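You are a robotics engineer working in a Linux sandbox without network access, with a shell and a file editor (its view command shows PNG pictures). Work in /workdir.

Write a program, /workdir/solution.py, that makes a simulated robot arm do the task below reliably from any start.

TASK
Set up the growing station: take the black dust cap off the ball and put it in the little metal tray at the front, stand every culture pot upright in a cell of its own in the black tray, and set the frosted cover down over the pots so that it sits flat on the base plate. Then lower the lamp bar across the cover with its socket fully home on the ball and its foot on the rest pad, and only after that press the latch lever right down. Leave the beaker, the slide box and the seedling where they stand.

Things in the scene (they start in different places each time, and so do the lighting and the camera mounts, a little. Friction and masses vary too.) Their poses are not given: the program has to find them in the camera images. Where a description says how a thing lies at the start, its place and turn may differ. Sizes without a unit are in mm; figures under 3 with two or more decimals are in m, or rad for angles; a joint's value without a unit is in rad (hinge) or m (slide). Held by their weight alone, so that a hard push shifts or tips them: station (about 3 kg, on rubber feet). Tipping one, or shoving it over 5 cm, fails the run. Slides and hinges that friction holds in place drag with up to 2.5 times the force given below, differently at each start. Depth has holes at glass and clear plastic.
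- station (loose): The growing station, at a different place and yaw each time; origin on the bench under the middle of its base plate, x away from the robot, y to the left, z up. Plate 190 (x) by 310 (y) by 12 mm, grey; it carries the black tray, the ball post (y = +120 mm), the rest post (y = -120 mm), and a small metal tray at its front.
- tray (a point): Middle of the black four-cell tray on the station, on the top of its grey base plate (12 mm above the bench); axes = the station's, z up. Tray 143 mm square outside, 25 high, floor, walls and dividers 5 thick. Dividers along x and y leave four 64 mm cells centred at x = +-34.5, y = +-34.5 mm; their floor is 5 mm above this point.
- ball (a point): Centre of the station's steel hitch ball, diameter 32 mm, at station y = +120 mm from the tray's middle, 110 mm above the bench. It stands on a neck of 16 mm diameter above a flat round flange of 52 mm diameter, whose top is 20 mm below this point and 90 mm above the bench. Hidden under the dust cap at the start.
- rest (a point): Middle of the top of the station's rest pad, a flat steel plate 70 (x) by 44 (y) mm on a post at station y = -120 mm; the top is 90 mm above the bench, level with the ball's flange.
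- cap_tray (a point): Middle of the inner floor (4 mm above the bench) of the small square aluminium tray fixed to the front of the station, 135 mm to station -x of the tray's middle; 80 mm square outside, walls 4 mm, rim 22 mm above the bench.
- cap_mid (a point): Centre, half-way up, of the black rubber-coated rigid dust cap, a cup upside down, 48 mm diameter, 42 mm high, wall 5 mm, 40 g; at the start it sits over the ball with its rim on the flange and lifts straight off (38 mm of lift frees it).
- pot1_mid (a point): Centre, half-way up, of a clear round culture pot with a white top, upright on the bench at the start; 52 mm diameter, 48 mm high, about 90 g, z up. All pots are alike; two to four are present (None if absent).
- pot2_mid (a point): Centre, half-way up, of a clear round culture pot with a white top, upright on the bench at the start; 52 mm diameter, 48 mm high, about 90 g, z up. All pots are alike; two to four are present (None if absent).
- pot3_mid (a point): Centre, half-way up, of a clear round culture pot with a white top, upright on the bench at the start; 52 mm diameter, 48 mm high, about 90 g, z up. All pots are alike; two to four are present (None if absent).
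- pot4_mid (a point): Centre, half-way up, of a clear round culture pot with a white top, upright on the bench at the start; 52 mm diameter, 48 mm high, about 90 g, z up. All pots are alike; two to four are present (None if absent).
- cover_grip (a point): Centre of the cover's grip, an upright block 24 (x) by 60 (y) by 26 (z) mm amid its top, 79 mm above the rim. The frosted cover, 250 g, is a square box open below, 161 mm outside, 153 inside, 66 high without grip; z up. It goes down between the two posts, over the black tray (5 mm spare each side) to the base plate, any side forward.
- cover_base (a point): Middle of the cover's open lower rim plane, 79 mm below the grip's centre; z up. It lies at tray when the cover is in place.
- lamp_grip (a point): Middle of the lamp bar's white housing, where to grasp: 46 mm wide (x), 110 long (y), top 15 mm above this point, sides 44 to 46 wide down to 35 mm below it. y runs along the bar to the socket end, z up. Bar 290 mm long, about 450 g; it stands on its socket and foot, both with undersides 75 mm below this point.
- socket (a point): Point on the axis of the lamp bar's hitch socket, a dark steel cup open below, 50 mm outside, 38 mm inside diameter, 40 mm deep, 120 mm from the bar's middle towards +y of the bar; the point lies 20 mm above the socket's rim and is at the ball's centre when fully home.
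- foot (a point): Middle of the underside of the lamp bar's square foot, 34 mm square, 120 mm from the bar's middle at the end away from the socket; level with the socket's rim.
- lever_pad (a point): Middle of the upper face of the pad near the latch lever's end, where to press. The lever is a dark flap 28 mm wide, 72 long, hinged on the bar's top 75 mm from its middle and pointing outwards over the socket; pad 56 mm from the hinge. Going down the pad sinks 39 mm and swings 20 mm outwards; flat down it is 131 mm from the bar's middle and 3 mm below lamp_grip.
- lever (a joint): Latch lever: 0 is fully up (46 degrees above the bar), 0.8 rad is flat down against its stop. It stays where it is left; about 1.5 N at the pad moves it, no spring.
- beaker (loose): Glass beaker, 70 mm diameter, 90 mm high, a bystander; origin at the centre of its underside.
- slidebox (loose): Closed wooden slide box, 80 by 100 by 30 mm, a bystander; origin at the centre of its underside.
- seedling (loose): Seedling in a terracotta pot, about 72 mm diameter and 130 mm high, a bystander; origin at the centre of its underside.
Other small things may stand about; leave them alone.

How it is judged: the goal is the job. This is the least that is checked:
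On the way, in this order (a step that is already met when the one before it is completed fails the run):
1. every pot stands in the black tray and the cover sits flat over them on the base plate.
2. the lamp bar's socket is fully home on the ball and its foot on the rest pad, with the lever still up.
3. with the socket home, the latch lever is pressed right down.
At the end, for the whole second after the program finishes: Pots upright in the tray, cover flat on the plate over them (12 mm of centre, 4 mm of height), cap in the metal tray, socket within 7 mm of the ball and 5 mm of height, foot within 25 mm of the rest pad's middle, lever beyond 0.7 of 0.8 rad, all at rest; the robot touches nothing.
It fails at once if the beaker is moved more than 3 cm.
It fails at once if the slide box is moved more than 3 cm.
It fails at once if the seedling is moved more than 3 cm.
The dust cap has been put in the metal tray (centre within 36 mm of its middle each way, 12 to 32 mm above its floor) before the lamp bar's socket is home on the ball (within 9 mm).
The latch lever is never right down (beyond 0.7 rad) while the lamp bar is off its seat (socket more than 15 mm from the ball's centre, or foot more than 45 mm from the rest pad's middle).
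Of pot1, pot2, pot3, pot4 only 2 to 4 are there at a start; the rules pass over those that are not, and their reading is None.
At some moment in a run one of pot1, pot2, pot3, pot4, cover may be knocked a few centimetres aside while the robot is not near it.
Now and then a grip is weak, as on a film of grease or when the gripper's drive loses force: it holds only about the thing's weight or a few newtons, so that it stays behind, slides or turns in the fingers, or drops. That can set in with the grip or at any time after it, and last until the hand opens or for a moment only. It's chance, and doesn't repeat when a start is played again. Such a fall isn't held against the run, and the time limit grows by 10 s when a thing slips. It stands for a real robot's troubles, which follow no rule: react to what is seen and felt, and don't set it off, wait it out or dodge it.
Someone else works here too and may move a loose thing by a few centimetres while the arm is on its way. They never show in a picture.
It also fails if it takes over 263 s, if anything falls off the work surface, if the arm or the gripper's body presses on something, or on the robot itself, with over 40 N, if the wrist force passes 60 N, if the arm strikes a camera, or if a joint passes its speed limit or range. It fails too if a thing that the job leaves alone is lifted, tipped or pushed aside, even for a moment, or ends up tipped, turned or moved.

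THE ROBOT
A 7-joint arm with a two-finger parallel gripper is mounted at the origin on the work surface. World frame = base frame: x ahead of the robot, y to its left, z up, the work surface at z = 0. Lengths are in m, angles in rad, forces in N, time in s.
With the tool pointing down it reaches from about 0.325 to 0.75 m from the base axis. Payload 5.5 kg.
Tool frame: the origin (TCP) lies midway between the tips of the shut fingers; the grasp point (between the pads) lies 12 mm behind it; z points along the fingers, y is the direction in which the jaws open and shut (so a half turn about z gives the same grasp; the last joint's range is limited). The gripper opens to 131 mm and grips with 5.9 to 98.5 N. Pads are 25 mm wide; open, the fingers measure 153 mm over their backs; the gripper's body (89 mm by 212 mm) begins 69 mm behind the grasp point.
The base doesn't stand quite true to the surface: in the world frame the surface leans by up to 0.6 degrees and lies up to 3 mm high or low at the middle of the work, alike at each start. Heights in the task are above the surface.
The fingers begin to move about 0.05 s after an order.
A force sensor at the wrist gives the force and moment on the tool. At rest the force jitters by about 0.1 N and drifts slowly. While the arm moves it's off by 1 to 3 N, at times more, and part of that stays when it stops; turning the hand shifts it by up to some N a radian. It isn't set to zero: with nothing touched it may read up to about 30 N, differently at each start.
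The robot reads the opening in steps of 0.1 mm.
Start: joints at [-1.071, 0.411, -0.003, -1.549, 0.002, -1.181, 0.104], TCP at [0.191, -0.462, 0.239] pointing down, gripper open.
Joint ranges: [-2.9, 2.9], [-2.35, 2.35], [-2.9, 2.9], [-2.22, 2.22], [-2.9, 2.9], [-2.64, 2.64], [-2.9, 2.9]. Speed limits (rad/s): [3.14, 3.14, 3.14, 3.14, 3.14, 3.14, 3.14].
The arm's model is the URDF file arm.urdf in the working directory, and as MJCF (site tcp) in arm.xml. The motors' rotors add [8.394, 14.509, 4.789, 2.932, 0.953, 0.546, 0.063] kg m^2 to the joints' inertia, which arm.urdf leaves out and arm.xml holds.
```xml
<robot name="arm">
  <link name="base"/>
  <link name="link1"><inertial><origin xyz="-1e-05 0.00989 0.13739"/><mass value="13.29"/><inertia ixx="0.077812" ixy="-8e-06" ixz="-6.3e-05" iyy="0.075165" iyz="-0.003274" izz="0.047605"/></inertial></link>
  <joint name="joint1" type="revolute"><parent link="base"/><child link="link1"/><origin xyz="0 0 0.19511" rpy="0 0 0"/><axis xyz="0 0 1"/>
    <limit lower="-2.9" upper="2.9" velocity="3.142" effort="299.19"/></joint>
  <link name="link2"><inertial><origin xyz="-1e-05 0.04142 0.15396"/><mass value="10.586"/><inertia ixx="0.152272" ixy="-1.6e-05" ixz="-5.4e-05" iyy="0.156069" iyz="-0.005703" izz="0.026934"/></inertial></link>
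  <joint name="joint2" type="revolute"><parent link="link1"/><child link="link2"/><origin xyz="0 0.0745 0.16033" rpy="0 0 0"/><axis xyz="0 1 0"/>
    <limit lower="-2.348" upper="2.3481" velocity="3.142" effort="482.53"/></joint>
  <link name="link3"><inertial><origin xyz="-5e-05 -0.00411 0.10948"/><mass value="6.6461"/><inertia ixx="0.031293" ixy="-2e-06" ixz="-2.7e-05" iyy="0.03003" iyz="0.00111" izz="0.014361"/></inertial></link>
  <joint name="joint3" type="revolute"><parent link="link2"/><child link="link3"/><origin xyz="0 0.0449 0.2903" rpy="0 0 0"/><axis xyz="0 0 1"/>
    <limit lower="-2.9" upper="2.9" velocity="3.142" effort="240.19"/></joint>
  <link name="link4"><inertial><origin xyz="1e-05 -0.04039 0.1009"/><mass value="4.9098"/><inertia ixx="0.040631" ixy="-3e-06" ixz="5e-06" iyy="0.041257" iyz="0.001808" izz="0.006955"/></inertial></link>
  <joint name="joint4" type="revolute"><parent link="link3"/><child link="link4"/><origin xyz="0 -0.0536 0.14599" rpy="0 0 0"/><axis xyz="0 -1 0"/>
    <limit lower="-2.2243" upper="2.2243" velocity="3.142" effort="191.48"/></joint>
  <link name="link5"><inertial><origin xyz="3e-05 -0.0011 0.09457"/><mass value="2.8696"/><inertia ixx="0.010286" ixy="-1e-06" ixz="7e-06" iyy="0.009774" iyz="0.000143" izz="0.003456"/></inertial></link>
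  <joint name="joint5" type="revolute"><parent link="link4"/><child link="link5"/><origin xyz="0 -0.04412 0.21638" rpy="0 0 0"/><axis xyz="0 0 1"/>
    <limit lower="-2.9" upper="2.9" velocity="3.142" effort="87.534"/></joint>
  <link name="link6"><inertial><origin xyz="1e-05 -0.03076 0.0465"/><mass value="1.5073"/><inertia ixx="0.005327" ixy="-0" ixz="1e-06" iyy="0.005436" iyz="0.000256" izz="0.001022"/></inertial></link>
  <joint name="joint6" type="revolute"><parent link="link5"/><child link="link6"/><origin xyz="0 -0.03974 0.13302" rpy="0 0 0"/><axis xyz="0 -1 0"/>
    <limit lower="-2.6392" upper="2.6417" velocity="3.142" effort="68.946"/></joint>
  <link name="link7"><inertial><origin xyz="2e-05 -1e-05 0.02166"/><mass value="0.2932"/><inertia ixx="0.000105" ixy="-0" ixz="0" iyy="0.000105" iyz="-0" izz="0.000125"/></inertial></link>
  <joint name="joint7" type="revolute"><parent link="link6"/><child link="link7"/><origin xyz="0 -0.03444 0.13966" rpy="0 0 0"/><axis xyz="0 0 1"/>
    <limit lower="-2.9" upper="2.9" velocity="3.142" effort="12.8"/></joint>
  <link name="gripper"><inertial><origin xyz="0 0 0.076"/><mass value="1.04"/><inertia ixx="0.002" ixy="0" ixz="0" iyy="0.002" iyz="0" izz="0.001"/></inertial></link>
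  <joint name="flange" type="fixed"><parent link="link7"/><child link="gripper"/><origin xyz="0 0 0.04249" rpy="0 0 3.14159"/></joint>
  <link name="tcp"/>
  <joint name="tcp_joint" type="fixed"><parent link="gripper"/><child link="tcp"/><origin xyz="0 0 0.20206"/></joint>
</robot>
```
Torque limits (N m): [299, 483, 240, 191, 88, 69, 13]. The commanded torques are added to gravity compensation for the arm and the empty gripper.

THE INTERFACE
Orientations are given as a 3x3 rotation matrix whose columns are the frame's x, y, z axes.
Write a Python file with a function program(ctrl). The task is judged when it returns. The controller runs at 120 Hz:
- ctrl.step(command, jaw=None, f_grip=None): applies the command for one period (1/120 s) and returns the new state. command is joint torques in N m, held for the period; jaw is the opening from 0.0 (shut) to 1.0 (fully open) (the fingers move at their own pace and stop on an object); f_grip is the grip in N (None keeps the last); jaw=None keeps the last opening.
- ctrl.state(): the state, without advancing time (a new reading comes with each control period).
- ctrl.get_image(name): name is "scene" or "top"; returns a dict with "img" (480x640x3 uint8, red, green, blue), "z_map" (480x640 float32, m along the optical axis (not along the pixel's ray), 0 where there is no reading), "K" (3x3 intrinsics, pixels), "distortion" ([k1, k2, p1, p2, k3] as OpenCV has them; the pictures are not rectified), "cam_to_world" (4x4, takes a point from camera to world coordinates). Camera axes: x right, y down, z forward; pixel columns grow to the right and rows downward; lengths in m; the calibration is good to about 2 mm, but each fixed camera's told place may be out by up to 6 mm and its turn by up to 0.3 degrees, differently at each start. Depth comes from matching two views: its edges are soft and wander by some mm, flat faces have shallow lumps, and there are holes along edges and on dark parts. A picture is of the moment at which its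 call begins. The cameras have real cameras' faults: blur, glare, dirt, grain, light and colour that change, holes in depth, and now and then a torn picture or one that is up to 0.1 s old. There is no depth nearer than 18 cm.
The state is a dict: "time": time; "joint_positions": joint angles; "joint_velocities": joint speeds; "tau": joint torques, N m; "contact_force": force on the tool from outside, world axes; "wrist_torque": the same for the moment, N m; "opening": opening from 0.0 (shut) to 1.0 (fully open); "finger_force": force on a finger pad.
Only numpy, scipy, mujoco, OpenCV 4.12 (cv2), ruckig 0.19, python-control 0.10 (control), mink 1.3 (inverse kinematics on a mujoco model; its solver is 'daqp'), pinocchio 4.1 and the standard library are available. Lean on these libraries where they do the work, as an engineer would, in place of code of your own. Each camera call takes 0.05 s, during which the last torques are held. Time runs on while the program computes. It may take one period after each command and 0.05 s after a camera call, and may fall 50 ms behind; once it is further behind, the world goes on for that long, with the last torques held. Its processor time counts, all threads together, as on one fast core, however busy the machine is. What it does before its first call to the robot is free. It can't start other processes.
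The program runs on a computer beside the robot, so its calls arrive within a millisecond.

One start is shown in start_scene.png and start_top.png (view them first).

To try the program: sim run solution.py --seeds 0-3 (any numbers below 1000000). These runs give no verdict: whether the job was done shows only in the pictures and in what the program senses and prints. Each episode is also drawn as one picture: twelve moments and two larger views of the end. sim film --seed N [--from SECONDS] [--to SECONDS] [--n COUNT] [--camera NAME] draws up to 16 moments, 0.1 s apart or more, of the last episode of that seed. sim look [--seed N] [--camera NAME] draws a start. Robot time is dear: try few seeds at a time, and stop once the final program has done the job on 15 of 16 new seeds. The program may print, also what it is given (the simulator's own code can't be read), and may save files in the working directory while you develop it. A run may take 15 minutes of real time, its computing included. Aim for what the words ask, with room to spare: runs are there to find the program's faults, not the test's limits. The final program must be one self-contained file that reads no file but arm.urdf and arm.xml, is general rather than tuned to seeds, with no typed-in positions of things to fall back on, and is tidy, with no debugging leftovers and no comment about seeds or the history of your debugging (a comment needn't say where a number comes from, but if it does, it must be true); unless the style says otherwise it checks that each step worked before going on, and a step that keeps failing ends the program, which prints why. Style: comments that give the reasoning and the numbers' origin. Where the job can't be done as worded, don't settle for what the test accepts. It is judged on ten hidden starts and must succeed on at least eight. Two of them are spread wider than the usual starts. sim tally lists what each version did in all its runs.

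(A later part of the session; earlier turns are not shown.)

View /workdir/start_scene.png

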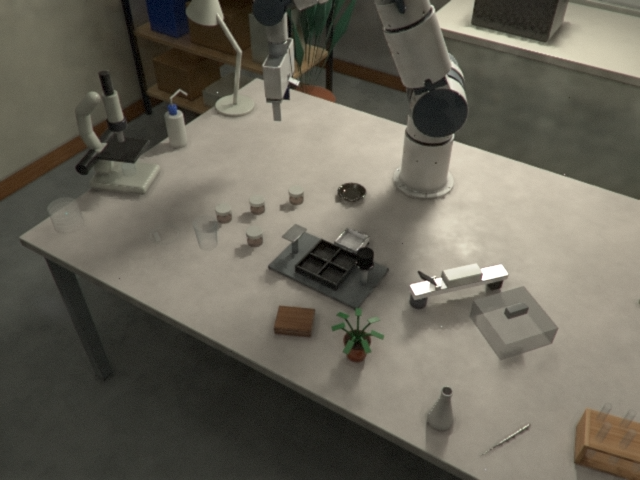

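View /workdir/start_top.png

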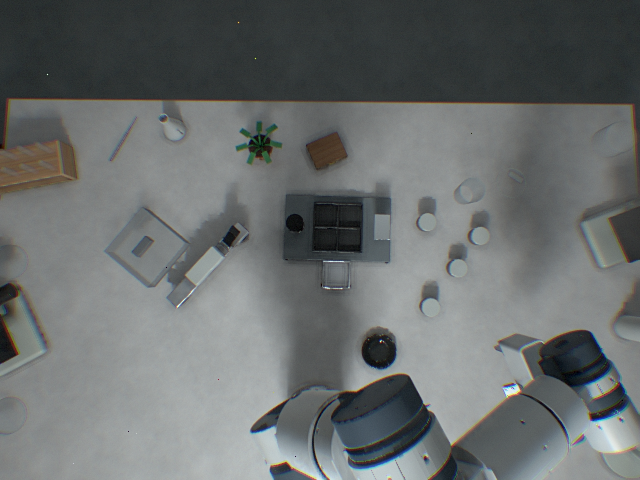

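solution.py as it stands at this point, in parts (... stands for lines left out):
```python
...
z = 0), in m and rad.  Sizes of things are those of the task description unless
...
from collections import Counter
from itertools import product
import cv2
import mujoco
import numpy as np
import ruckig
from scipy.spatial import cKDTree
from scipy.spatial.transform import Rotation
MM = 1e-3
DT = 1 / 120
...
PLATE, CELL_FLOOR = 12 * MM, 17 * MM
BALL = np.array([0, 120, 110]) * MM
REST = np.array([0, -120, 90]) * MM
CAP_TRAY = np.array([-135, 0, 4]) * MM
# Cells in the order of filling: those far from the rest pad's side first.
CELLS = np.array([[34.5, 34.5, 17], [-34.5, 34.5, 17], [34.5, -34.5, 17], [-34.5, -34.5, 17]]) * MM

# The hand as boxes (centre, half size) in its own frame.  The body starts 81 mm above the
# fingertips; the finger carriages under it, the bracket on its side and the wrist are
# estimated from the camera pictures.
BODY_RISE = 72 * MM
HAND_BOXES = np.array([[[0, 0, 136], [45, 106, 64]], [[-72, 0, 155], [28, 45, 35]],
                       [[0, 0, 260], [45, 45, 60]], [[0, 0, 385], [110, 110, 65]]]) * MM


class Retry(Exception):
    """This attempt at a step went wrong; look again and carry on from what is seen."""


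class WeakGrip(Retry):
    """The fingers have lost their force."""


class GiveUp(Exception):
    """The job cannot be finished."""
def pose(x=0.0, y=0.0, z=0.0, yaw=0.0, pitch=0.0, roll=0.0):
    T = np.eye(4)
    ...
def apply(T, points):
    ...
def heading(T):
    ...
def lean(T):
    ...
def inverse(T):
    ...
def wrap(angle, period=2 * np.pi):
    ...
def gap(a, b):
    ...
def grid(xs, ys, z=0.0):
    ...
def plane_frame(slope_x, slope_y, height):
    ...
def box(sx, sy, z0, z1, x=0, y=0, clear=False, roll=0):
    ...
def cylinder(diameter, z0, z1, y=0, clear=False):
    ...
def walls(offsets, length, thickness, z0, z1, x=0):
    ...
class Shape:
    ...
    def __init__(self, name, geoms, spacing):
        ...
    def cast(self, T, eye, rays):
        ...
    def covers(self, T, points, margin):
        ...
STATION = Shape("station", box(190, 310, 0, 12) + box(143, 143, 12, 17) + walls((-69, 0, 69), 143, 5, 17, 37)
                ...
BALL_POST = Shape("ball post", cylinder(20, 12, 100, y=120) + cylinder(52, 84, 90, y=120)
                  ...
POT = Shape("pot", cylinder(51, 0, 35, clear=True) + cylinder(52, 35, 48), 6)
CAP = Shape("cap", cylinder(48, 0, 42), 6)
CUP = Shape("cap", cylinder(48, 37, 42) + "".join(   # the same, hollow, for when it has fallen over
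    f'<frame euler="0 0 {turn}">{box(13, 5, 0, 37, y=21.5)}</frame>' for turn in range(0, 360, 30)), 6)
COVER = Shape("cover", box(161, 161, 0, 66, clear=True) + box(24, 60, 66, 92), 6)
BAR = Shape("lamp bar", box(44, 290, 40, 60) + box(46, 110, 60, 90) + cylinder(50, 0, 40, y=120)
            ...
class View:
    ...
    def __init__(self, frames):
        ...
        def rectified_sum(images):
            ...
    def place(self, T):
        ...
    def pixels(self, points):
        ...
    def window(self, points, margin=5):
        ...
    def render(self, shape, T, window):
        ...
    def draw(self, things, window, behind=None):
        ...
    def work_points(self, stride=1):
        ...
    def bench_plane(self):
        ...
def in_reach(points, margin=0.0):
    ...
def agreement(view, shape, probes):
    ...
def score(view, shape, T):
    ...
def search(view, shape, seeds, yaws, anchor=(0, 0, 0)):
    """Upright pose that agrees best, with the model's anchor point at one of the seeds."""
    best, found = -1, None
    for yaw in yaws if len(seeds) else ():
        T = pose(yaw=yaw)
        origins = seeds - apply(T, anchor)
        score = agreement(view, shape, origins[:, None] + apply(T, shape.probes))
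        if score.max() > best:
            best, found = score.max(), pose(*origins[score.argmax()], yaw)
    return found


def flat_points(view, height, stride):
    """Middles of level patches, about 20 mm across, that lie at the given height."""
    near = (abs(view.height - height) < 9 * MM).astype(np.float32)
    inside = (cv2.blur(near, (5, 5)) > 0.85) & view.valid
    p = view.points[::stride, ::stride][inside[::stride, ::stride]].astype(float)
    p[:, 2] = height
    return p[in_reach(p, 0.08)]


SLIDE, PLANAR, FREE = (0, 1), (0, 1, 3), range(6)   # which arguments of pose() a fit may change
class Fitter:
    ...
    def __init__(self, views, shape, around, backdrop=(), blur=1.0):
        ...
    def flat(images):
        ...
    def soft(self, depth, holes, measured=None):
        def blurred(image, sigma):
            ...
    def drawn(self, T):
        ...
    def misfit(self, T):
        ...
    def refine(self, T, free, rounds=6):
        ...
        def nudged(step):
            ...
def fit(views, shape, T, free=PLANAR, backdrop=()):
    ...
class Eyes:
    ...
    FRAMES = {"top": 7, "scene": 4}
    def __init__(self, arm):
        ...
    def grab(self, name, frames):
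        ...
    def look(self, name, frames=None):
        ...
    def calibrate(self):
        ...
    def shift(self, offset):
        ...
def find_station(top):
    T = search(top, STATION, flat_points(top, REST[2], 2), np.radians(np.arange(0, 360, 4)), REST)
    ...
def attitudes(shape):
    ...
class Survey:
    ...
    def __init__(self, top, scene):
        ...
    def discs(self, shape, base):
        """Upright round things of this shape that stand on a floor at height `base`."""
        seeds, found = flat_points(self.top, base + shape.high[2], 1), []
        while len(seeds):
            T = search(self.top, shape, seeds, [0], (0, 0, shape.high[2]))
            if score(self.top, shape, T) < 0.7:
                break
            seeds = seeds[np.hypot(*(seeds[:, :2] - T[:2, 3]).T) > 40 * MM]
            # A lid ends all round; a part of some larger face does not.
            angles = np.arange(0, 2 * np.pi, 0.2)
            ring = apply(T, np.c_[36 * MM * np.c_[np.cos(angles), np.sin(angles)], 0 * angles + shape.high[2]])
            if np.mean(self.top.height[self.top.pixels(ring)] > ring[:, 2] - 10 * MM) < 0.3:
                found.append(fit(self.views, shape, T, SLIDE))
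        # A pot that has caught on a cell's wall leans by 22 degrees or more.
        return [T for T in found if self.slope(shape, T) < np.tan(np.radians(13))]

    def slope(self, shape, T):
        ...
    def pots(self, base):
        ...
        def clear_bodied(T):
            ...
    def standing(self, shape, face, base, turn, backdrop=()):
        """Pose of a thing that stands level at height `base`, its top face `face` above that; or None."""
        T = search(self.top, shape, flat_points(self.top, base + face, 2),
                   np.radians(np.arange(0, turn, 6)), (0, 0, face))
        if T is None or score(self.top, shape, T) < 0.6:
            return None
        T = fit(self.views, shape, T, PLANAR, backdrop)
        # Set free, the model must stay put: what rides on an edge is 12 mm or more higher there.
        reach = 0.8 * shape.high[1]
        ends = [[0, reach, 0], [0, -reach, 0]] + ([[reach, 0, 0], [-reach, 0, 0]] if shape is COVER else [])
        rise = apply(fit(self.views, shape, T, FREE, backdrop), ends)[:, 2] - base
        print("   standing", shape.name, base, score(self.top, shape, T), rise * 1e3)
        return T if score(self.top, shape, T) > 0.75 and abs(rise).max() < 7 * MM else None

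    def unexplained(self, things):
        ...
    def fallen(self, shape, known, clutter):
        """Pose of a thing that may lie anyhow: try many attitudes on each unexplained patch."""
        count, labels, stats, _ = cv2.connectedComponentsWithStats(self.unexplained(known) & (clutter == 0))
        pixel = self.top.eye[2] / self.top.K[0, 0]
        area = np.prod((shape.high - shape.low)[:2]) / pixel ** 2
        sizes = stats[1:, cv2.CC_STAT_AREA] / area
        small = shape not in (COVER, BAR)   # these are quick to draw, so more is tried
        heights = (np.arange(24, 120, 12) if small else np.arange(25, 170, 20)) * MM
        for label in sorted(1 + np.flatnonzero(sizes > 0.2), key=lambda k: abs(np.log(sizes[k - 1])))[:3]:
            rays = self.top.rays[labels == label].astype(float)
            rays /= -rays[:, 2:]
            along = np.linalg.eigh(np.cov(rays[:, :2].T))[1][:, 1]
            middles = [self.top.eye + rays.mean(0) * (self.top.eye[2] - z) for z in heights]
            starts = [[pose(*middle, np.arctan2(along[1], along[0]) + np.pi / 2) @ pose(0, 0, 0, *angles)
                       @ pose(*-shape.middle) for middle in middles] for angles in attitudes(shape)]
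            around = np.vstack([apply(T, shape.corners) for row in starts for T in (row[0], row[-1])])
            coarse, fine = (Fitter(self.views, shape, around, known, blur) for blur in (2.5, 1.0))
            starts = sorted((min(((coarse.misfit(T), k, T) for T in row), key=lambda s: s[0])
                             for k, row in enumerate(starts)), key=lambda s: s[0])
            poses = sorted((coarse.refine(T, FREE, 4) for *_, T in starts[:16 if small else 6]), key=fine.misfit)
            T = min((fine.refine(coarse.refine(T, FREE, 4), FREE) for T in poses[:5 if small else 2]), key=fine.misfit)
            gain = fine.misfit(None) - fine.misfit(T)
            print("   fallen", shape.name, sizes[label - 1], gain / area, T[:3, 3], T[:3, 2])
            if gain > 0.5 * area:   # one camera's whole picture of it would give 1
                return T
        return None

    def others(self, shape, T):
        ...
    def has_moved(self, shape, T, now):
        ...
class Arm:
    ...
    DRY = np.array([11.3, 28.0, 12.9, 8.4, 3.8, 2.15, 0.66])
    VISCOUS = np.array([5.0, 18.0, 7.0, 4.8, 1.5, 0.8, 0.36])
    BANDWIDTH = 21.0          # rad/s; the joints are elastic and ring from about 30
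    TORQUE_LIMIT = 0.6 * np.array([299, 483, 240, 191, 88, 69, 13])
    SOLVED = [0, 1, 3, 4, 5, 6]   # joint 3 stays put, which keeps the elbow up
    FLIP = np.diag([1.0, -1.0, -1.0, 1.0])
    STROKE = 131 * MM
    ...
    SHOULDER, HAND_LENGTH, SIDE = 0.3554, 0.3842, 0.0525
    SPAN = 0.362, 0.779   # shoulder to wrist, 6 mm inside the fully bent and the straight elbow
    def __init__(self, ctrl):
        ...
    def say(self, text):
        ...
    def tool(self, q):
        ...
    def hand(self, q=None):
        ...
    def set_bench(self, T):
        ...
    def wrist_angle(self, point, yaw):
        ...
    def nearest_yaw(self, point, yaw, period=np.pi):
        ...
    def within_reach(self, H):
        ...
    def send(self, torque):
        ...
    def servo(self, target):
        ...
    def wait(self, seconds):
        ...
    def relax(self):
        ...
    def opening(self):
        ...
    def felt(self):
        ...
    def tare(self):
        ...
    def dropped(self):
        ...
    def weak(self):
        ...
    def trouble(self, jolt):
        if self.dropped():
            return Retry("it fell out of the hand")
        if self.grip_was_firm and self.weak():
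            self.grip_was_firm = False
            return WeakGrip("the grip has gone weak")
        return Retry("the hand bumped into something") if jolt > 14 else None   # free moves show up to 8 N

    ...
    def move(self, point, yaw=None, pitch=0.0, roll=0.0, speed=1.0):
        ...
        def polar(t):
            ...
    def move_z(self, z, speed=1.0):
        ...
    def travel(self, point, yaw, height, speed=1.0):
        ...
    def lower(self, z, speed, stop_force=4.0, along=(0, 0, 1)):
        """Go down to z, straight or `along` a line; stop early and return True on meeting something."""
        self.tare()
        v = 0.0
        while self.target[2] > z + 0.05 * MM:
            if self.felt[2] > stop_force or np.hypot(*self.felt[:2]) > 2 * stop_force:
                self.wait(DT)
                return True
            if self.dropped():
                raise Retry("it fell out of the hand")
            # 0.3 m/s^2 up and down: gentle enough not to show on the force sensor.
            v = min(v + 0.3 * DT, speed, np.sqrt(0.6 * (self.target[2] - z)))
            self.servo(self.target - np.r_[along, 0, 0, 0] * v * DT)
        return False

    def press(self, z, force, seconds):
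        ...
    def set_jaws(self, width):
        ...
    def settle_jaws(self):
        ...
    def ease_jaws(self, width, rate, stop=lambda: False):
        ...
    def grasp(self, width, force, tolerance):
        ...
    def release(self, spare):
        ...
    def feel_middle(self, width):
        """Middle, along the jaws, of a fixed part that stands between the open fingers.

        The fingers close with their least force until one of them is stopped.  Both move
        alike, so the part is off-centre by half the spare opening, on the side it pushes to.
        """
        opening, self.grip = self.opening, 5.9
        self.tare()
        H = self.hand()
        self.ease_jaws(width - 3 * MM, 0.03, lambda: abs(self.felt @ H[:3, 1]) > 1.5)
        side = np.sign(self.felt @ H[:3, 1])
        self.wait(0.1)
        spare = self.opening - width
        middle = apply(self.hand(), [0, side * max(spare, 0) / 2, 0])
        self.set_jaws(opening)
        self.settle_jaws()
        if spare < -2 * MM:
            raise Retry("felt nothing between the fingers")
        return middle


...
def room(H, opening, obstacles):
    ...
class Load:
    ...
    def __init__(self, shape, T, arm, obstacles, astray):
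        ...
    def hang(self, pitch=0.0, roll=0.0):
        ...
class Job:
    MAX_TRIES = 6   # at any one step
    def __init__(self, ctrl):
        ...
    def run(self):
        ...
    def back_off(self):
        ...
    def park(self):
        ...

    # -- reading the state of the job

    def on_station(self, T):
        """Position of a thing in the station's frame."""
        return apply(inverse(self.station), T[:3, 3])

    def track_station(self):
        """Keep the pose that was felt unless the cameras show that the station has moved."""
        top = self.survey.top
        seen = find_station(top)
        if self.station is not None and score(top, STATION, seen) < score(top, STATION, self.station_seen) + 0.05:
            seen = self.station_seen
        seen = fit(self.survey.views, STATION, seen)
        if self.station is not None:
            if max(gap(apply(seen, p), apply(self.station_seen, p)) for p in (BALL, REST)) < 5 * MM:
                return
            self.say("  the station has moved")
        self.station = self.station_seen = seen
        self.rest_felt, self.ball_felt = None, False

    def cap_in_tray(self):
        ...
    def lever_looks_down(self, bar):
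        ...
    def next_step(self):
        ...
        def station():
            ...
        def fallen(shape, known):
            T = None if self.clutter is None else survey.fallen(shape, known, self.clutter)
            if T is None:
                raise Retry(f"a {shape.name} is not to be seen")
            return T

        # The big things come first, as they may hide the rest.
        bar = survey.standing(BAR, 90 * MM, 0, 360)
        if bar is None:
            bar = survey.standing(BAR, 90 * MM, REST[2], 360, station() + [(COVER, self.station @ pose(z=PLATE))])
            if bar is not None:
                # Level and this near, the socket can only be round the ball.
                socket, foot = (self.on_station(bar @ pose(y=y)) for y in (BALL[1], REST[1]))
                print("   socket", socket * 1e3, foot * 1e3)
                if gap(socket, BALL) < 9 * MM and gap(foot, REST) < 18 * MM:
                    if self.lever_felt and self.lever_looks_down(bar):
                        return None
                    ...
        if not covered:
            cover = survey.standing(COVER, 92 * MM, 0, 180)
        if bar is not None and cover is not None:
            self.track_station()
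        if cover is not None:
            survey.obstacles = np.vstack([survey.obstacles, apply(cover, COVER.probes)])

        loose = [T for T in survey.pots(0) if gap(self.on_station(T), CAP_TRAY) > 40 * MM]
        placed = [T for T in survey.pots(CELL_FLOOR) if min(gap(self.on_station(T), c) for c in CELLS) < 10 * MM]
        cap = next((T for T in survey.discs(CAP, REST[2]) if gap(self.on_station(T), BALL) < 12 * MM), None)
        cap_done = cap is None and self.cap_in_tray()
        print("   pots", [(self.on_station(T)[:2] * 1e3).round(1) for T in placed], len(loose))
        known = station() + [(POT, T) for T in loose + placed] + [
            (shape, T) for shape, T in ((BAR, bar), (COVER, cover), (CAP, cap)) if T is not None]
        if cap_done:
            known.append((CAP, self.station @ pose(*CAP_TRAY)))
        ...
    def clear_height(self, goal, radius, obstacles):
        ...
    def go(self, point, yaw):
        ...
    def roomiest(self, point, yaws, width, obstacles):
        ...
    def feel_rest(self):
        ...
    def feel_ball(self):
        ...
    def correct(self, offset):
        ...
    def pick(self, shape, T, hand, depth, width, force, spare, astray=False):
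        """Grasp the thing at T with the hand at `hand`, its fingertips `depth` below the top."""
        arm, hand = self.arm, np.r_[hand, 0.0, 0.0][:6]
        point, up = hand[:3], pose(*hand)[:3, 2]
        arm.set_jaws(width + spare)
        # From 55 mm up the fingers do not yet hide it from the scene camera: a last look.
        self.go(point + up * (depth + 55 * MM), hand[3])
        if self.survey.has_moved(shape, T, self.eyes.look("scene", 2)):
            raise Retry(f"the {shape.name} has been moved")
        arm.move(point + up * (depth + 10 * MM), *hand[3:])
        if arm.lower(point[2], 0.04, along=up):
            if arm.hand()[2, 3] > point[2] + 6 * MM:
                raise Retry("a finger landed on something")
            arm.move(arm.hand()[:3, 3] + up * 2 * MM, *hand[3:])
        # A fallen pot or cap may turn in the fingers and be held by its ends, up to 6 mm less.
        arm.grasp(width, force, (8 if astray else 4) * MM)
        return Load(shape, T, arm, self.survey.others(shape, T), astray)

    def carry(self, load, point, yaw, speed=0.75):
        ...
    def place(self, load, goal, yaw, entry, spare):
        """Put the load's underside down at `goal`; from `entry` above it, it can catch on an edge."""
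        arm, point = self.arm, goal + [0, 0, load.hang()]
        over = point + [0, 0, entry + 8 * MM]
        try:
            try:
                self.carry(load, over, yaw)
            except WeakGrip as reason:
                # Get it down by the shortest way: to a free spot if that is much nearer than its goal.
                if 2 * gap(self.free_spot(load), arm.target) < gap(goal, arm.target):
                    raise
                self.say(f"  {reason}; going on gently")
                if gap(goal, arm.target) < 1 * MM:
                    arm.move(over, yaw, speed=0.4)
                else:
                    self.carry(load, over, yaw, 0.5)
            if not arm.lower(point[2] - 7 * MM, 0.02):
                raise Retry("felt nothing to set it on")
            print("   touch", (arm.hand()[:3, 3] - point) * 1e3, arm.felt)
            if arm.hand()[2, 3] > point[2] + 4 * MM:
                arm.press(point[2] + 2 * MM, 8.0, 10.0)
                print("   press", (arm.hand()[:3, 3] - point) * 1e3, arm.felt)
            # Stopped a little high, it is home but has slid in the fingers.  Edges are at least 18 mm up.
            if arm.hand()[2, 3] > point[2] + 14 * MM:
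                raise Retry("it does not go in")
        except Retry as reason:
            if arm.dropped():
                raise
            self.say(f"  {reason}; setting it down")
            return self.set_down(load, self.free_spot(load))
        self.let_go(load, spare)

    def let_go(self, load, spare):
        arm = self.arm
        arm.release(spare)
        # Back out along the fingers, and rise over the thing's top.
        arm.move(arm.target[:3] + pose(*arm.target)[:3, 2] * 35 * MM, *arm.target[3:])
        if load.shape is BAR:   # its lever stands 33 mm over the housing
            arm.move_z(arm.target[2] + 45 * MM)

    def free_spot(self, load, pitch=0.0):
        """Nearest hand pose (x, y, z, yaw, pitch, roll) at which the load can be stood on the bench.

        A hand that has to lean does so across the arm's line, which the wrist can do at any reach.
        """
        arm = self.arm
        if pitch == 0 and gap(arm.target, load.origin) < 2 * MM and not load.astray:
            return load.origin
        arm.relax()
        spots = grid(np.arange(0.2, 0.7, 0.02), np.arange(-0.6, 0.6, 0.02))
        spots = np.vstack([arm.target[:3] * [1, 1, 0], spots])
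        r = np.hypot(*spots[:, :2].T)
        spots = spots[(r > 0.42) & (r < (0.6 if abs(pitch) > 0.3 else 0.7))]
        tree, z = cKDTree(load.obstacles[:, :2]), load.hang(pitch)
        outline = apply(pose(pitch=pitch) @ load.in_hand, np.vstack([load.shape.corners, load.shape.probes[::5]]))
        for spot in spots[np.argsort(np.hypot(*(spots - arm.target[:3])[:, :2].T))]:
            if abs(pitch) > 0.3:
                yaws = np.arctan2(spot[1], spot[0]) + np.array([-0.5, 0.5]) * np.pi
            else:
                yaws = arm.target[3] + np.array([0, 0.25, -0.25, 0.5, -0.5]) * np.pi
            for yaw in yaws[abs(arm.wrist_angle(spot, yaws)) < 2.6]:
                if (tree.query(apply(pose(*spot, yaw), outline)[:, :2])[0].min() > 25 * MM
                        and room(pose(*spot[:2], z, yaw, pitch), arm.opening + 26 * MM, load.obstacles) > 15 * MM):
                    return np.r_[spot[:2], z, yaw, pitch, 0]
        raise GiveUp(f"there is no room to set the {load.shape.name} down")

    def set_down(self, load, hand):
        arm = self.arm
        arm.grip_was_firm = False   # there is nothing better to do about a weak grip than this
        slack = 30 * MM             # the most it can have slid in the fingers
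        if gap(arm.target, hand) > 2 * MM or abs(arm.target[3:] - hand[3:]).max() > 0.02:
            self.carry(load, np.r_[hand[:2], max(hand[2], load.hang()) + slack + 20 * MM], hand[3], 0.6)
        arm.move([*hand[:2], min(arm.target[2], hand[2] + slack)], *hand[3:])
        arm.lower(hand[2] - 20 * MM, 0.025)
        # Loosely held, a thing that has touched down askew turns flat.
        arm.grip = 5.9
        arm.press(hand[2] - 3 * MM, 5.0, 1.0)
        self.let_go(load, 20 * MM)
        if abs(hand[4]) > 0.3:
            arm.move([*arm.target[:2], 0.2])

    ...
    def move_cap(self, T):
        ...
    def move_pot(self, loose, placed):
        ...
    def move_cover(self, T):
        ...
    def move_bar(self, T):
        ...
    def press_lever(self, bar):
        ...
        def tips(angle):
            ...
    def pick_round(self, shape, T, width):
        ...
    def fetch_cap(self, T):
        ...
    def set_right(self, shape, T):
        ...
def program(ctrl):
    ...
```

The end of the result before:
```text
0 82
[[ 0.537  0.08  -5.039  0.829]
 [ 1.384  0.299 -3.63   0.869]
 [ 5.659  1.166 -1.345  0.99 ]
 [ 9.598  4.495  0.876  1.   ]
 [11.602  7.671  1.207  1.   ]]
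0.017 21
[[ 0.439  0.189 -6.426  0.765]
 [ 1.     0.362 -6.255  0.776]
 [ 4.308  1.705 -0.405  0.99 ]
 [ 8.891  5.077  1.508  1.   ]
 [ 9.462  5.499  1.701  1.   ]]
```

```bash
cd /workdir; grep "standing.* 0.0[19]" o.txt | sort | uniq | awk 'NR%3==0' | head -20; grep vacated o.txt | sort -k2 -n | tail -4; cat > e3.py <<'E'
exec(open('ed.py').read())
import re
cut("        # A pot that has caught on a cell's wall","    def pots(","        return found\n\n")
rep("if score(self.top, shape, T) < 0.7:","if score(self.top, shape, T) < 0.55:")
rep("near = (abs(view.height - height) < 9 * MM).astype(np.float32)","near = (abs(view.height - height) < 11 * MM).astype(np.float32)   # faces have lumps of up to 7 mm")
rep("about 20 mm across","about 14 mm across")
rep("> 0.75 and abs(rise)","> 0.68 and abs(rise)")
cut("        loose = [T for T in survey.pots(0)","        cap = next(",'''        loose = [T for T in survey.pots(0) if self.off_station(T)]
        placed = [T for T in survey.pots(CELL_FLOOR) if self.in_cell(T)]
''')
rep('''    def track_station(self):''','''    def off_station(self, T):
        p = self.on_station(T)
        return (abs(p[0]) > 95 * MM or abs(p[1]) > 155 * MM) and gap(p, CAP_TRAY) > 40 * MM

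    def in_cell(self, T):
        """A pot has 6 mm of play each way; one that has caught on a wall leans by 22 degrees or more."""
        return (min(gap(self.on_station(T), cell) for cell in CELLS) < 12 * MM
                and lean(fit(self.survey.views, POT, T, FREE, [(STATION, self.station)])) < np.radians(14))

    def track_station(self):''')
cut("        self.tare()\n        v = 0.0","            if self.dropped():\n                raise Retry(\"it fell",'''        def met(share):
            return max(self.felt[2], np.hypot(*self.felt[:2]) / 2) > share * stop_force

        self.tare()
        v = 0.0
        while self.target[2] > z + 0.05 * MM:
            if met(1):
                v = 0.0
                self.wait(0.1)
                if met(0.5):   # a real touch lasts; the sensor's noise in motion does not
                    return True
''')
rep('''            if not arm.lower(point[2] - 7 * MM, 0.02):
                raise Retry("felt nothing to set it on")
''','''            arm.lower(point[2] - 7 * MM, 0.02)
''')
cut("                if 2 * gap(self.free_spot(load)","            arm.lower(point[2] - 7",'''                spot = self.free_spot(load)
                if spot is not None and 2 * gap(spot, arm.target) < gap(goal, arm.target):
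                    raise
                self.say(f"  {reason}; going on gently")
                over[2] = min(over[2] + SLACK, max(over[2], arm.target[2]))
                if gap(goal, arm.target) < 1 * MM:
                    arm.move(over, yaw, speed=0.4)
                else:
                    self.carry(load, over, yaw, 0.5)
''')
rep('''        raise GiveUp(f"there is no room to set the {load.shape.name} down")
''','''        return None
''')
rep("can be stood on the bench.\n","can be stood on the bench, or None.\n")
rep("        slack = 30 * MM             # the most it can have slid in the fingers\n","")
rep('''        arm = self.arm
        arm.grip_was_firm = False   #''','''        arm = self.arm
        if hand is None:
            raise GiveUp(f"there is no room to set the {load.shape.name} down")
        arm.grip_was_firm = False   #''')
s=s.replace("+ slack","+ SLACK")
rep("BODY_RISE = 72 * MM\n","BODY_RISE = 72 * MM\n")
rep('''\n\n\nclass Retry''','''\nSLACK = 30 * MM   # the most a thing can slide in the fingers and still be held\n\n\nclass Retry''')
rep('''        point, up = hand[:3], pose(*hand)[:3, 2]
''','''        point, up = hand[:3], pose(*hand)[:3, 2]
        others = self.survey.others(shape, T)
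        # Nothing tall beside the station may be in the hand's way: it could be the beaker or the seedling.
        tall = others[(others[:, 2] > 80 * MM) & ~STATION.covers(self.station, others, 0)]
        if shape not in (COVER, BAR) and room(pose(*hand), width + spare, tall) < -3 * MM:
            raise Retry(f"there is no room to grasp the {shape.name}")
''')
rep("Load(shape, T, arm, self.survey.others(shape, T), astray)","Load(shape, T, arm, others, astray)")
rep('''                    if self.lever_felt and self.lever_looks_down(bar):
''','''                    self.say(f"  socket {gap(socket, BALL) / MM:.0f} mm from the ball's centre, "
                             f"foot {gap(foot, REST) / MM:.0f} mm from the pad's middle")
                    if self.lever_felt and self.lever_looks_down(bar):
''')
s=re.sub(r'^ *print\("   .*\n','',s,flags=re.M)
save()
E
python3 e3.py; sed -n 1,45p solution.py; sed -n '/^class Survey/,/^class Arm/p;/^def room/,$p' solution.py | head -420
```

```text
       standing cover 0.012 1.0 [ 0.53 -1.71 -0.05 -1.13]
       standing lamp bar 0 0.9150262924117135 [-1.04  0.01]
       standing lamp bar 0.09 0.8392919199630757 [ 2.07 -0.47]
       standing lamp bar 0.09 0.9429463485817435 [0.43 0.37]
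       vacated 4 10.296
       vacated 5 10.384
       vacated 9 22.008000000000003
       vacated 12 23.6
"""Set up the growing station: cap off, pots in, cover on, lamp bar on, latch down.

The arm parks out of sight, the cameras survey the bench, and the first step of
the job that is not yet done is carried out; then it surveys again.  So every
step is checked by the next look, and a thing that was dropped, knocked or
moved is simply found anew.

All poses are in the bench frame (the base frame, levelled so that the bench is
z = 0), in m and rad.  Sizes of things are those of the task description unless
a comment says otherwise.
"""
from collections import Counter
from itertools import product

import cv2
import mujoco
import numpy as np
import ruckig
from scipy.spatial import cKDTree
from scipy.spatial.transform import Rotation

MM = 1e-3
DT = 1 / 120

# Places in the station's frame.
PLATE, CELL_FLOOR = 12 * MM, 17 * MM
BALL = np.array([0, 120, 110]) * MM
REST = np.array([0, -120, 90]) * MM
CAP_TRAY = np.array([-135, 0, 4]) * MM
# Cells in the order of filling: those far from the rest pad's side first.
CELLS = np.array([[34.5, 34.5, 17], [-34.5, 34.5, 17], [34.5, -34.5, 17], [-34.5, -34.5, 17]]) * MM

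# The hand as boxes (centre, half size) in its own frame.  The body starts 81 mm above the
# fingertips; the finger carriages under it, the bracket on its side and the wrist are
# estimated from the camera pictures.
BODY_RISE = 72 * MM
HAND_BOXES = np.array([[[0, 0, 136], [45, 106, 64]], [[-72, 0, 155], [28, 45, 35]],
                       [[0, 0, 260], [45, 45, 60]], [[0, 0, 385], [110, 110, 65]]]) * MM
SLACK = 30 * MM   # the most a thing can slide in the fingers and still be held


class Retry(Exception):
    """This attempt at a step went wrong; look again and carry on from what is seen."""


class Survey:
    """One look at the whole bench with the arm out of the way."""

    def __init__(self, top, scene):
        self.top, self.scene, self.views = top, scene, [top, scene]
        solid = top.work_points()
        # Glass gives no depth.  Where both cameras see a hole just under the beaker's
        # rim height, something clear stands that tall.
        cells = grid(np.arange(0.1, 0.95, 5 * MM), np.arange(-0.9, 0.9, 5 * MM), 84 * MM)
        glass = cells[~top.valid[top.pixels(cells)] & ~scene.valid[scene.pixels(cells)]]
        self.obstacles = np.vstack([solid[solid[:, 2] > 9 * MM], glass + [0, 0, 6 * MM]])

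    def discs(self, shape, base):
        """Upright round things of this shape that stand on a floor at height `base`."""
        seeds, found = flat_points(self.top, base + shape.high[2], 1), []
        while len(seeds):
            T = search(self.top, shape, seeds, [0], (0, 0, shape.high[2]))
            if score(self.top, shape, T) < 0.55:
                break
            seeds = seeds[np.hypot(*(seeds[:, :2] - T[:2, 3]).T) > 40 * MM]
            # A lid ends all round; a part of some larger face does not.
            angles = np.arange(0, 2 * np.pi, 0.2)
            ring = apply(T, np.c_[36 * MM * np.c_[np.cos(angles), np.sin(angles)], 0 * angles + shape.high[2]])
            if np.mean(self.top.height[self.top.pixels(ring)] > ring[:, 2] - 10 * MM) < 0.3:
                found.append(fit(self.views, shape, T, SLIDE))
        return found

    def pots(self, base):
        """Upright pots: lids of the right size on a body that gives no depth."""
        def clear_bodied(T):
            window = self.scene.window(apply(T, POT.corners))
            depth, clear = self.scene.render(POT, T, window)
            return np.mean(abs(self.scene.depth[window] - depth)[clear] < 15 * MM) < 0.4

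        return [T for T in self.discs(POT, base) if clear_bodied(T)]

    def standing(self, shape, face, base, turn, backdrop=()):
        """Pose of a thing that stands level at height `base`, its top face `face` above that; or None."""
        T = search(self.top, shape, flat_points(self.top, base + face, 2),
                   np.radians(np.arange(0, turn, 6)), (0, 0, face))
        if T is None or score(self.top, shape, T) < 0.6:
            return None
        T = fit(self.views, shape, T, PLANAR, backdrop)
        # Set free, the model must stay put: what rides on an edge is 12 mm or more higher there.
        reach = 0.8 * shape.high[1]
        ends = [[0, reach, 0], [0, -reach, 0]] + ([[reach, 0, 0], [-reach, 0, 0]] if shape is COVER else [])
        rise = apply(fit(self.views, shape, T, FREE, backdrop), ends)[:, 2] - base
        return T if score(self.top, shape, T) > 0.68 and abs(rise).max() < 7 * MM else None

    def unexplained(self, things):
        """Pixels of the top view that are higher or clearer than the known things account for."""
        top, whole, spread = self.top, np.s_[:, :], np.ones((5, 5), np.uint8)
        depth, clear = top.draw([], whole)
        work = in_reach(top.eye + top.rays * depth[..., None], 0.1)
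        for shape, T in things:
            w = top.window(apply(T, shape.corners))
            depth[w], clear[w] = top.draw([(shape, T)], w, (depth[w], clear[w]))
        odd = np.where(top.valid, top.depth < cv2.erode(depth, spread) - 10 * MM,
                       cv2.dilate(clear.astype(np.uint8), spread) == 0)
        odd = cv2.morphologyEx((odd & work).astype(np.uint8), cv2.MORPH_CLOSE, np.ones((3, 3)))
        return cv2.morphologyEx(odd, cv2.MORPH_OPEN, np.ones((3, 3)))

    def fallen(self, shape, known, clutter):
        """Pose of a thing that may lie anyhow: try many attitudes on each unexplained patch."""
        count, labels, stats, _ = cv2.connectedComponentsWithStats(self.unexplained(known) & (clutter == 0))
        pixel = self.top.eye[2] / self.top.K[0, 0]
        area = np.prod((shape.high - shape.low)[:2]) / pixel ** 2
        sizes = stats[1:, cv2.CC_STAT_AREA] / area
        small = shape not in (COVER, BAR)   # these are quick to draw, so more is tried
        heights = (np.arange(24, 120, 12) if small else np.arange(25, 170, 20)) * MM
        for label in sorted(1 + np.flatnonzero(sizes > 0.2), key=lambda k: abs(np.log(sizes[k - 1])))[:3]:
            rays = self.top.rays[labels == label].astype(float)
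            rays /= -rays[:, 2:]
            along = np.linalg.eigh(np.cov(rays[:, :2].T))[1][:, 1]
            middles = [self.top.eye + rays.mean(0) * (self.top.eye[2] - z) for z in heights]
            starts = [[pose(*middle, np.arctan2(along[1], along[0]) + np.pi / 2) @ pose(0, 0, 0, *angles)
                       @ pose(*-shape.middle) for middle in middles] for angles in attitudes(shape)]
            around = np.vstack([apply(T, shape.corners) for row in starts for T in (row[0], row[-1])])
            coarse, fine = (Fitter(self.views, shape, around, known, blur) for blur in (2.5, 1.0))
            starts = sorted((min(((coarse.misfit(T), k, T) for T in row), key=lambda s: s[0])
                             for k, row in enumerate(starts)), key=lambda s: s[0])
            poses = sorted((coarse.refine(T, FREE, 4) for *_, T in starts[:16 if small else 6]), key=fine.misfit)
            T = min((fine.refine(coarse.refine(T, FREE, 4), FREE) for T in poses[:5 if small else 2]), key=fine.misfit)
            gain = fine.misfit(None) - fine.misfit(T)
            if gain > 0.5 * area:   # one camera's whole picture of it would give 1
                return T
        return None

    def others(self, shape, T):
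        """Obstacle points that do not belong to the thing at T (with 13 mm for blurred edges)."""
        if shape in (COVER, BAR):
            return self.obstacles[~shape.covers(T, self.obstacles, 13 * MM)]
        radius = 39 * MM if lean(T) < 0.1 else 44 * MM
        return self.obstacles[np.hypot(*(self.obstacles - apply(T, shape.middle))[:, :2].T) > radius]

    def has_moved(self, shape, T, now):
        """Does the scene camera now see past the place where the thing was?"""
        window = now.window(apply(T, shape.corners))
        depth, _ = now.render(shape, T, window)
        inside = cv2.erode(np.isfinite(depth).astype(np.uint8), np.ones((3, 3))) > 0
        before = np.where(self.scene.valid[window], self.scene.depth[window], depth)
        past = now.valid[window] & (now.depth[window] > before + 22 * MM)
        return past[inside].sum() > 8 + 0.008 * inside.sum()   # above what edge noise gives


# ---------------------------------------------------------------- the arm

class Arm:
def room(H, opening, obstacles):
    """Least distance from the hand at pose H to any obstacle point (negative if inside)."""
    p = apply(inverse(H), obstacles)
    p = p[np.linalg.norm(p - [0, 0, 0.2], axis=1) < 0.35]
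    # Fingers are 25 mm wide and 11 thick; the box is 8 mm longer for errors in height.
    fingers = [[0, 0, 36 * MM], [12.5 * MM, opening / 2 + 11 * MM, 44 * MM]]
    least = 1.0
    for centre, half in (fingers, *HAND_BOXES):
        out = abs(p - centre) - half
        if centre[2] < BODY_RISE:   # what is lower than the fingertips is not in their way
            out = out[out[:, 2] < 0, :2]
        least = min(least, (np.linalg.norm(np.maximum(out, 0), axis=1) + np.minimum(out.max(1), 0)).min(initial=1))
    return least


class Load:
    """A thing in the hand: how it is held, where it came from and what else is on the bench."""

    def __init__(self, shape, T, arm, obstacles, astray):
        self.shape, self.origin, self.obstacles = shape, arm.target.copy(), obstacles
        self.in_hand = inverse(arm.hand(arm.q)) @ T
        self.radius = np.hypot(*shape.high[:2]) + 15 * MM
        self.astray = astray   # if so, where it came from is no place to put it back

    def hang(self, pitch=0.0, roll=0.0):
        """How far it reaches below the fingertips."""
        return -apply(pose(pitch=pitch, roll=roll) @ self.in_hand, self.shape.corners)[:, 2].min()


class Job:
    MAX_TRIES = 6   # at any one step

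    def __init__(self, ctrl):
        self.arm = Arm(ctrl)
        self.eyes = Eyes(self.arm)
        self.say = self.arm.say
        self.survey = self.clutter = None
        self.station = self.station_seen = None   # as best known, and as the cameras show it
        self.rest_felt, self.ball_felt, self.lever_felt = None, False, False
        self.pot_count = 0
        self.side = np.sign(self.arm.target[1])   # where to park

    def run(self):
        tries, blind = Counter(), 0
        self.arm.set_jaws(60 * MM)
        while True:
            try:
                blind += 1
                self.park()
                if not self.eyes.poses:
                    self.eyes.calibrate()
                self.survey = Survey(self.eyes.look("top"), self.eyes.look("scene"))
                step = self.next_step()
                if step is None:
                    return
                name, action, *arguments = step
                tries[name], blind = tries[name] + 1, 0
                if tries[name] > self.MAX_TRIES:
                    raise GiveUp(f"could not {name} in {self.MAX_TRIES} tries")
                self.say(name)
                action(*arguments)
            except Retry as reason:
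                self.say(f"  {reason}")
                if blind >= self.MAX_TRIES:
                    raise GiveUp(reason)
                self.back_off()

    def back_off(self):
        """Let go and get clear, whatever went wrong."""
        if self.arm.jaw == 0:
            self.arm.release(12 * MM)
        for _ in range(3):   # coming away from a contact can itself feel like a bump
            try:
                return self.arm.move_z(max(self.arm.target[2], 0.23), 0.6)
            except Retry as reason:
                self.say(f"  {reason}")
        raise GiveUp("the hand cannot get clear")

    def park(self):
        """Abreast of the base the arm hides nothing of the work from either camera."""
        arm, place = self.arm, np.array([0.02, self.side * 0.37, 0.23])
        if gap(arm.target, place) > 5 * MM:
            height = self.clear_height(place, 65 * MM, self.survey.obstacles) if self.survey else place[2]
            arm.travel(place, arm.wrist_angle(place, 0) - 0.5 * arm.q[6], height)

    # -- reading the state of the job

    def on_station(self, T):
        """Position of a thing in the station's frame."""
        return apply(inverse(self.station), T[:3, 3])

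    def off_station(self, T):
        p = self.on_station(T)
        return (abs(p[0]) > 95 * MM or abs(p[1]) > 155 * MM) and gap(p, CAP_TRAY) > 40 * MM

    def in_cell(self, T):
        """A pot has 6 mm of play each way; one that has caught on a wall leans by 22 degrees or more."""
        return (min(gap(self.on_station(T), cell) for cell in CELLS) < 12 * MM
                and lean(fit(self.survey.views, POT, T, FREE, [(STATION, self.station)])) < np.radians(14))

    def track_station(self):
        """Keep the pose that was felt unless the cameras show that the station has moved."""
        top = self.survey.top
        seen = find_station(top)
        if self.station is not None and score(top, STATION, seen) < score(top, STATION, self.station_seen) + 0.05:
            seen = self.station_seen
        seen = fit(self.survey.views, STATION, seen)
        if self.station is not None:
            if max(gap(apply(seen, p), apply(self.station_seen, p)) for p in (BALL, REST)) < 5 * MM:
                return
            self.say("  the station has moved")
        self.station = self.station_seen = seen
        self.rest_felt, self.ball_felt = None, False

    def cap_in_tray(self):
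        """Something of the cap's size stands or lies in the metal tray, and not on its rim."""
        p = apply(inverse(self.station), self.survey.obstacles) - CAP_TRAY
        p = p[(abs(p[:, :2]).max(1) < 38 * MM) & (p[:, 2] > 22 * MM)]
        return len(p) > 50 and abs(p[:, :2].mean(0)).max() < 18 * MM and np.percentile(p[:, 2], 90) < 54 * MM

    def lever_looks_down(self, bar):
        """The pad lies 18 mm below the housing's top when down, and 39 mm higher when up."""
        top = self.survey.top
        pad, housing = (np.nanmedian(top.height[top.pixels(apply(bar, grid([-6 * MM, 0, 6 * MM], ys * MM, z * MM)))])
                        for ys, z in ((np.arange(112, 132, 3), 72), (np.arange(0, 45, 5), 90)))
        return not housing - pad < 10 * MM

    def next_step(self):
        """(name, action, arguments...) of the first thing left to do; None when all is done."""
        survey = self.survey
        if self.clutter is None:
            self.track_station()

        def station():
            return [(STATION, self.station), (BALL_POST, self.station)]

        def fallen(shape, known):
            T = None if self.clutter is None else survey.fallen(shape, known, self.clutter)
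            if T is None:
                raise Retry(f"a {shape.name} is not to be seen")
            return T

        # The big things come first, as they may hide the rest.
        bar = survey.standing(BAR, 90 * MM, 0, 360)
        if bar is None:
            bar = survey.standing(BAR, 90 * MM, REST[2], 360, station() + [(COVER, self.station @ pose(z=PLATE))])
            if bar is not None:
                # Level and this near, the socket can only be round the ball.
                socket, foot = (self.on_station(bar @ pose(y=y)) for y in (BALL[1], REST[1]))
                if gap(socket, BALL) < 9 * MM and gap(foot, REST) < 18 * MM:
                    self.say(f"  socket {gap(socket, BALL) / MM:.0f} mm from the ball's centre, "
                             f"foot {gap(foot, REST) / MM:.0f} mm from the pad's middle")
                    if self.lever_felt and self.lever_looks_down(bar):
                        return None
                    return "press the lever", self.press_lever, bar
                return "take the lamp bar off", self.set_right, BAR, bar
        cover = survey.standing(COVER, 92 * MM, PLATE, 180, station())
        covered = cover is not None and gap(self.on_station(cover), (0, 0)) < 10 * MM
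        if not covered:
            cover = survey.standing(COVER, 92 * MM, 0, 180)
        if bar is not None and cover is not None:
            self.track_station()
        if cover is not None:
            survey.obstacles = np.vstack([survey.obstacles, apply(cover, COVER.probes)])

        loose = [T for T in survey.pots(0) if self.off_station(T)]
        placed = [T for T in survey.pots(CELL_FLOOR) if self.in_cell(T)]
        cap = next((T for T in survey.discs(CAP, REST[2]) if gap(self.on_station(T), BALL) < 12 * MM), None)
        cap_done = cap is None and self.cap_in_tray()
        known = station() + [(POT, T) for T in loose + placed] + [
            (shape, T) for shape, T in ((BAR, bar), (COVER, cover), (CAP, cap)) if T is not None]
        if cap_done:
            known.append((CAP, self.station @ pose(*CAP_TRAY)))
        if bar is None:
            seated = [(COVER, self.station @ pose(z=PLATE))] if cover is None else []
            return "right the lamp bar", self.set_right, BAR, fallen(BAR, known + seated)
        if cover is None:
            return "right the cover", self.set_right, COVER, fallen(COVER, known)
        if cap is None and not cap_done:
            return "fetch the cap", self.fetch_cap, fallen(CUP, known)
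        if self.clutter is None:   # all else that stands about at the start is to be left alone
            self.clutter = cv2.dilate(survey.unexplained(known), np.ones((5, 5)))
        if not covered:
            self.pot_count = min(max(self.pot_count, len(placed) + len(loose)), len(CELLS))

        if self.rest_felt is None:
            return "feel for the rest pad", self.feel_rest
        if cap is not None:
            return "move the cap", self.move_cap, cap
        if not self.ball_felt:
            return "feel for the ball", self.feel_ball
        self.side = np.sign((loose[0] if len(loose) > 1 else bar)[1, 3])
        if covered:
            if loose:
                return "take the cover off", self.set_right, COVER, cover
            return "put the lamp bar on", self.move_bar, bar
        if len(placed) + len(loose) < self.pot_count:
            return f"right pot {len(placed) + 1}", self.set_right, POT, fallen(POT, known)
        if len(placed) < self.pot_count:
            return f"put pot {len(placed) + 1} in", self.move_pot, loose, placed
        return "put the cover on", self.move_cover, cover

    # -- getting about

    def clear_height(self, goal, radius, obstacles):
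        """Height that clears by 22 mm everything within `radius` of the way from here to `goal`."""
        ends = np.array([self.arm.target[:2], goal[:2]])
        r, angle = (np.linspace(*a, 60) for a in (np.hypot(*ends.T), np.arctan2(ends[:, 1], ends[:, 0])))
        distance, _ = cKDTree(np.c_[r * np.cos(angle), r * np.sin(angle)]).query(
            obstacles[:, :2], distance_upper_bound=0.2)
        under_load = obstacles[distance < radius, 2].max(initial=0)
        under_body = obstacles[distance < 0.125, 2].max(initial=0) - BODY_RISE
        return max(under_load, under_body) + 22 * MM

    def go(self, point, yaw):
        self.arm.travel(point, yaw, self.clear_height(point, 80 * MM, self.survey.obstacles))

    def roomiest(self, point, yaws, width, obstacles):
        """(merit, yaw, spare opening) of the best grasp from above.

        Room counts up to 25 mm; then a wide opening, which forgives more, and a small turn.
        """
        near = obstacles[np.hypot(*(obstacles - point)[:, :2].T) < 0.17]
        return max((min(room(pose(*point, yaw), width + spare, near), 25 * MM) + spare / 4
                    - 1 * MM * abs(self.arm.wrist_angle(point, yaw)), yaw, spare)
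                   for yaw in (self.arm.nearest_yaw(point, yaw) for yaw in yaws) for spare in (26 * MM, 14 * MM))

    # -- finding the station by touch

    def feel_rest(self):
        """Touch the rest pad's top and ends: the cameras alone may be 10 mm out."""
        arm, pad = self.arm, apply(self.station, REST)
        arm.set_jaws(0)
        self.go(pad + [0, 0, 14 * MM], arm.nearest_yaw(pad, heading(self.station) + np.pi / 2))
        if not arm.lower(pad[2] - 14 * MM, 0.012, 3.0):
            raise Retry("the rest pad is not where it was seen")
        arm.set_bench(arm.bench @ pose(z=arm.hand()[2, 3] - pad[2]))
        arm.move_z(pad[2] + 6 * MM)
        arm.set_jaws(102 * MM)
        arm.settle_jaws()
        if arm.lower(pad[2] - 10 * MM, 0.03):
            raise Retry("a finger landed on the rest pad")
        middle = arm.feel_middle(70 * MM)
        arm.move_z(pad[2] + 25 * MM)
        across = self.station[:3, 0]
        self.correct(across * ((middle - pad) @ across))
        self.rest_felt = apply(self.station, REST)

    def feel_ball(self):
        """Pinch the ball both ways; with the rest pad that fixes the station's place and turn."""
        arm, ball = self.arm, apply(self.station, BALL)
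        arm.set_jaws(62 * MM)
        # Along the station first, as the rest pad has told nothing of that direction.
        yaw = arm.nearest_yaw(ball, heading(self.station))
        self.go(ball + [0, 0, 24 * MM], yaw)
        if arm.lower(ball[2] - 10 * MM, 0.04):
            raise Retry("a finger landed on the ball")
        middle = arm.feel_middle(32 * MM)
        arm.set_jaws(56 * MM)
        arm.move(middle, yaw + np.copysign(np.pi / 2, arm.q[6]))
        middle = arm.feel_middle(32 * MM)
        arm.move_z(ball[2] + 35 * MM)
        along = middle - self.rest_felt
        felt = pose(*middle[:2], 0, np.arctan2(along[1], along[0]) - np.pi / 2) @ pose(y=-BALL[1])
        self.correct(felt[:3, 3] - self.station[:3, 3])
        self.station, self.ball_felt = felt, True

    def correct(self, offset):
        """Shift the cameras, and the station as they saw it, onto what was felt."""
        self.eyes.shift(offset)
        self.station, self.station_seen = (pose(*offset[:2]) @ T for T in (self.station, self.station_seen))

    # -- picking and placing

    def pick(self, shape, T, hand, depth, width, force, spare, astray=False):
        """Grasp the thing at T with the hand at `hand`, its fingertips `depth` below the top."""
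        arm, hand = self.arm, np.r_[hand, 0.0, 0.0][:6]
        point, up = hand[:3], pose(*hand)[:3, 2]
        others = self.survey.others(shape, T)
        # Nothing tall beside the station may be in the hand's way: it could be the beaker or the seedling.
        tall = others[(others[:, 2] > 80 * MM) & ~STATION.covers(self.station, others, 0)]
        if shape not in (COVER, BAR) and room(pose(*hand), width + spare, tall) < -3 * MM:
            raise Retry(f"there is no room to grasp the {shape.name}")
        arm.set_jaws(width + spare)
        # From 55 mm up the fingers do not yet hide it from the scene camera: a last look.
        self.go(point + up * (depth + 55 * MM), hand[3])
        if self.survey.has_moved(shape, T, self.eyes.look("scene", 2)):
            raise Retry(f"the {shape.name} has been moved")
        arm.move(point + up * (depth + 10 * MM), *hand[3:])
        if arm.lower(point[2], 0.04, along=up):
            if arm.hand()[2, 3] > point[2] + 6 * MM:
                raise Retry("a finger landed on something")
            arm.move(arm.hand()[:3, 3] + up * 2 * MM, *hand[3:])
        # A fallen pot or cap may turn in the fingers and be held by its ends, up to 6 mm less.
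        arm.grasp(width, force, (8 if astray else 4) * MM)
        return Load(shape, T, arm, others, astray)

    def carry(self, load, point, yaw, speed=0.75):
        """Bring the fingertips to `point`, the load first going straight up."""
        height = self.clear_height(point, load.radius, load.obstacles) + max(load.hang(), load.hang(*load.origin[4:]))
        if gap(self.arm.target, load.origin) < 2 * MM:
            height = max(height, load.origin[2] + 50 * MM)   # the cap needs 38 mm to come free
        self.arm.travel(point, yaw, height, speed)

    def place(self, load, goal, yaw, entry, spare):
        """Put the load's underside down at `goal`; from `entry` above it, it can catch on an edge."""
        arm, point = self.arm, goal + [0, 0, load.hang()]
        over = point + [0, 0, entry + 8 * MM]
        try:
            try:
                self.carry(load, over, yaw)
            except WeakGrip as reason:
```

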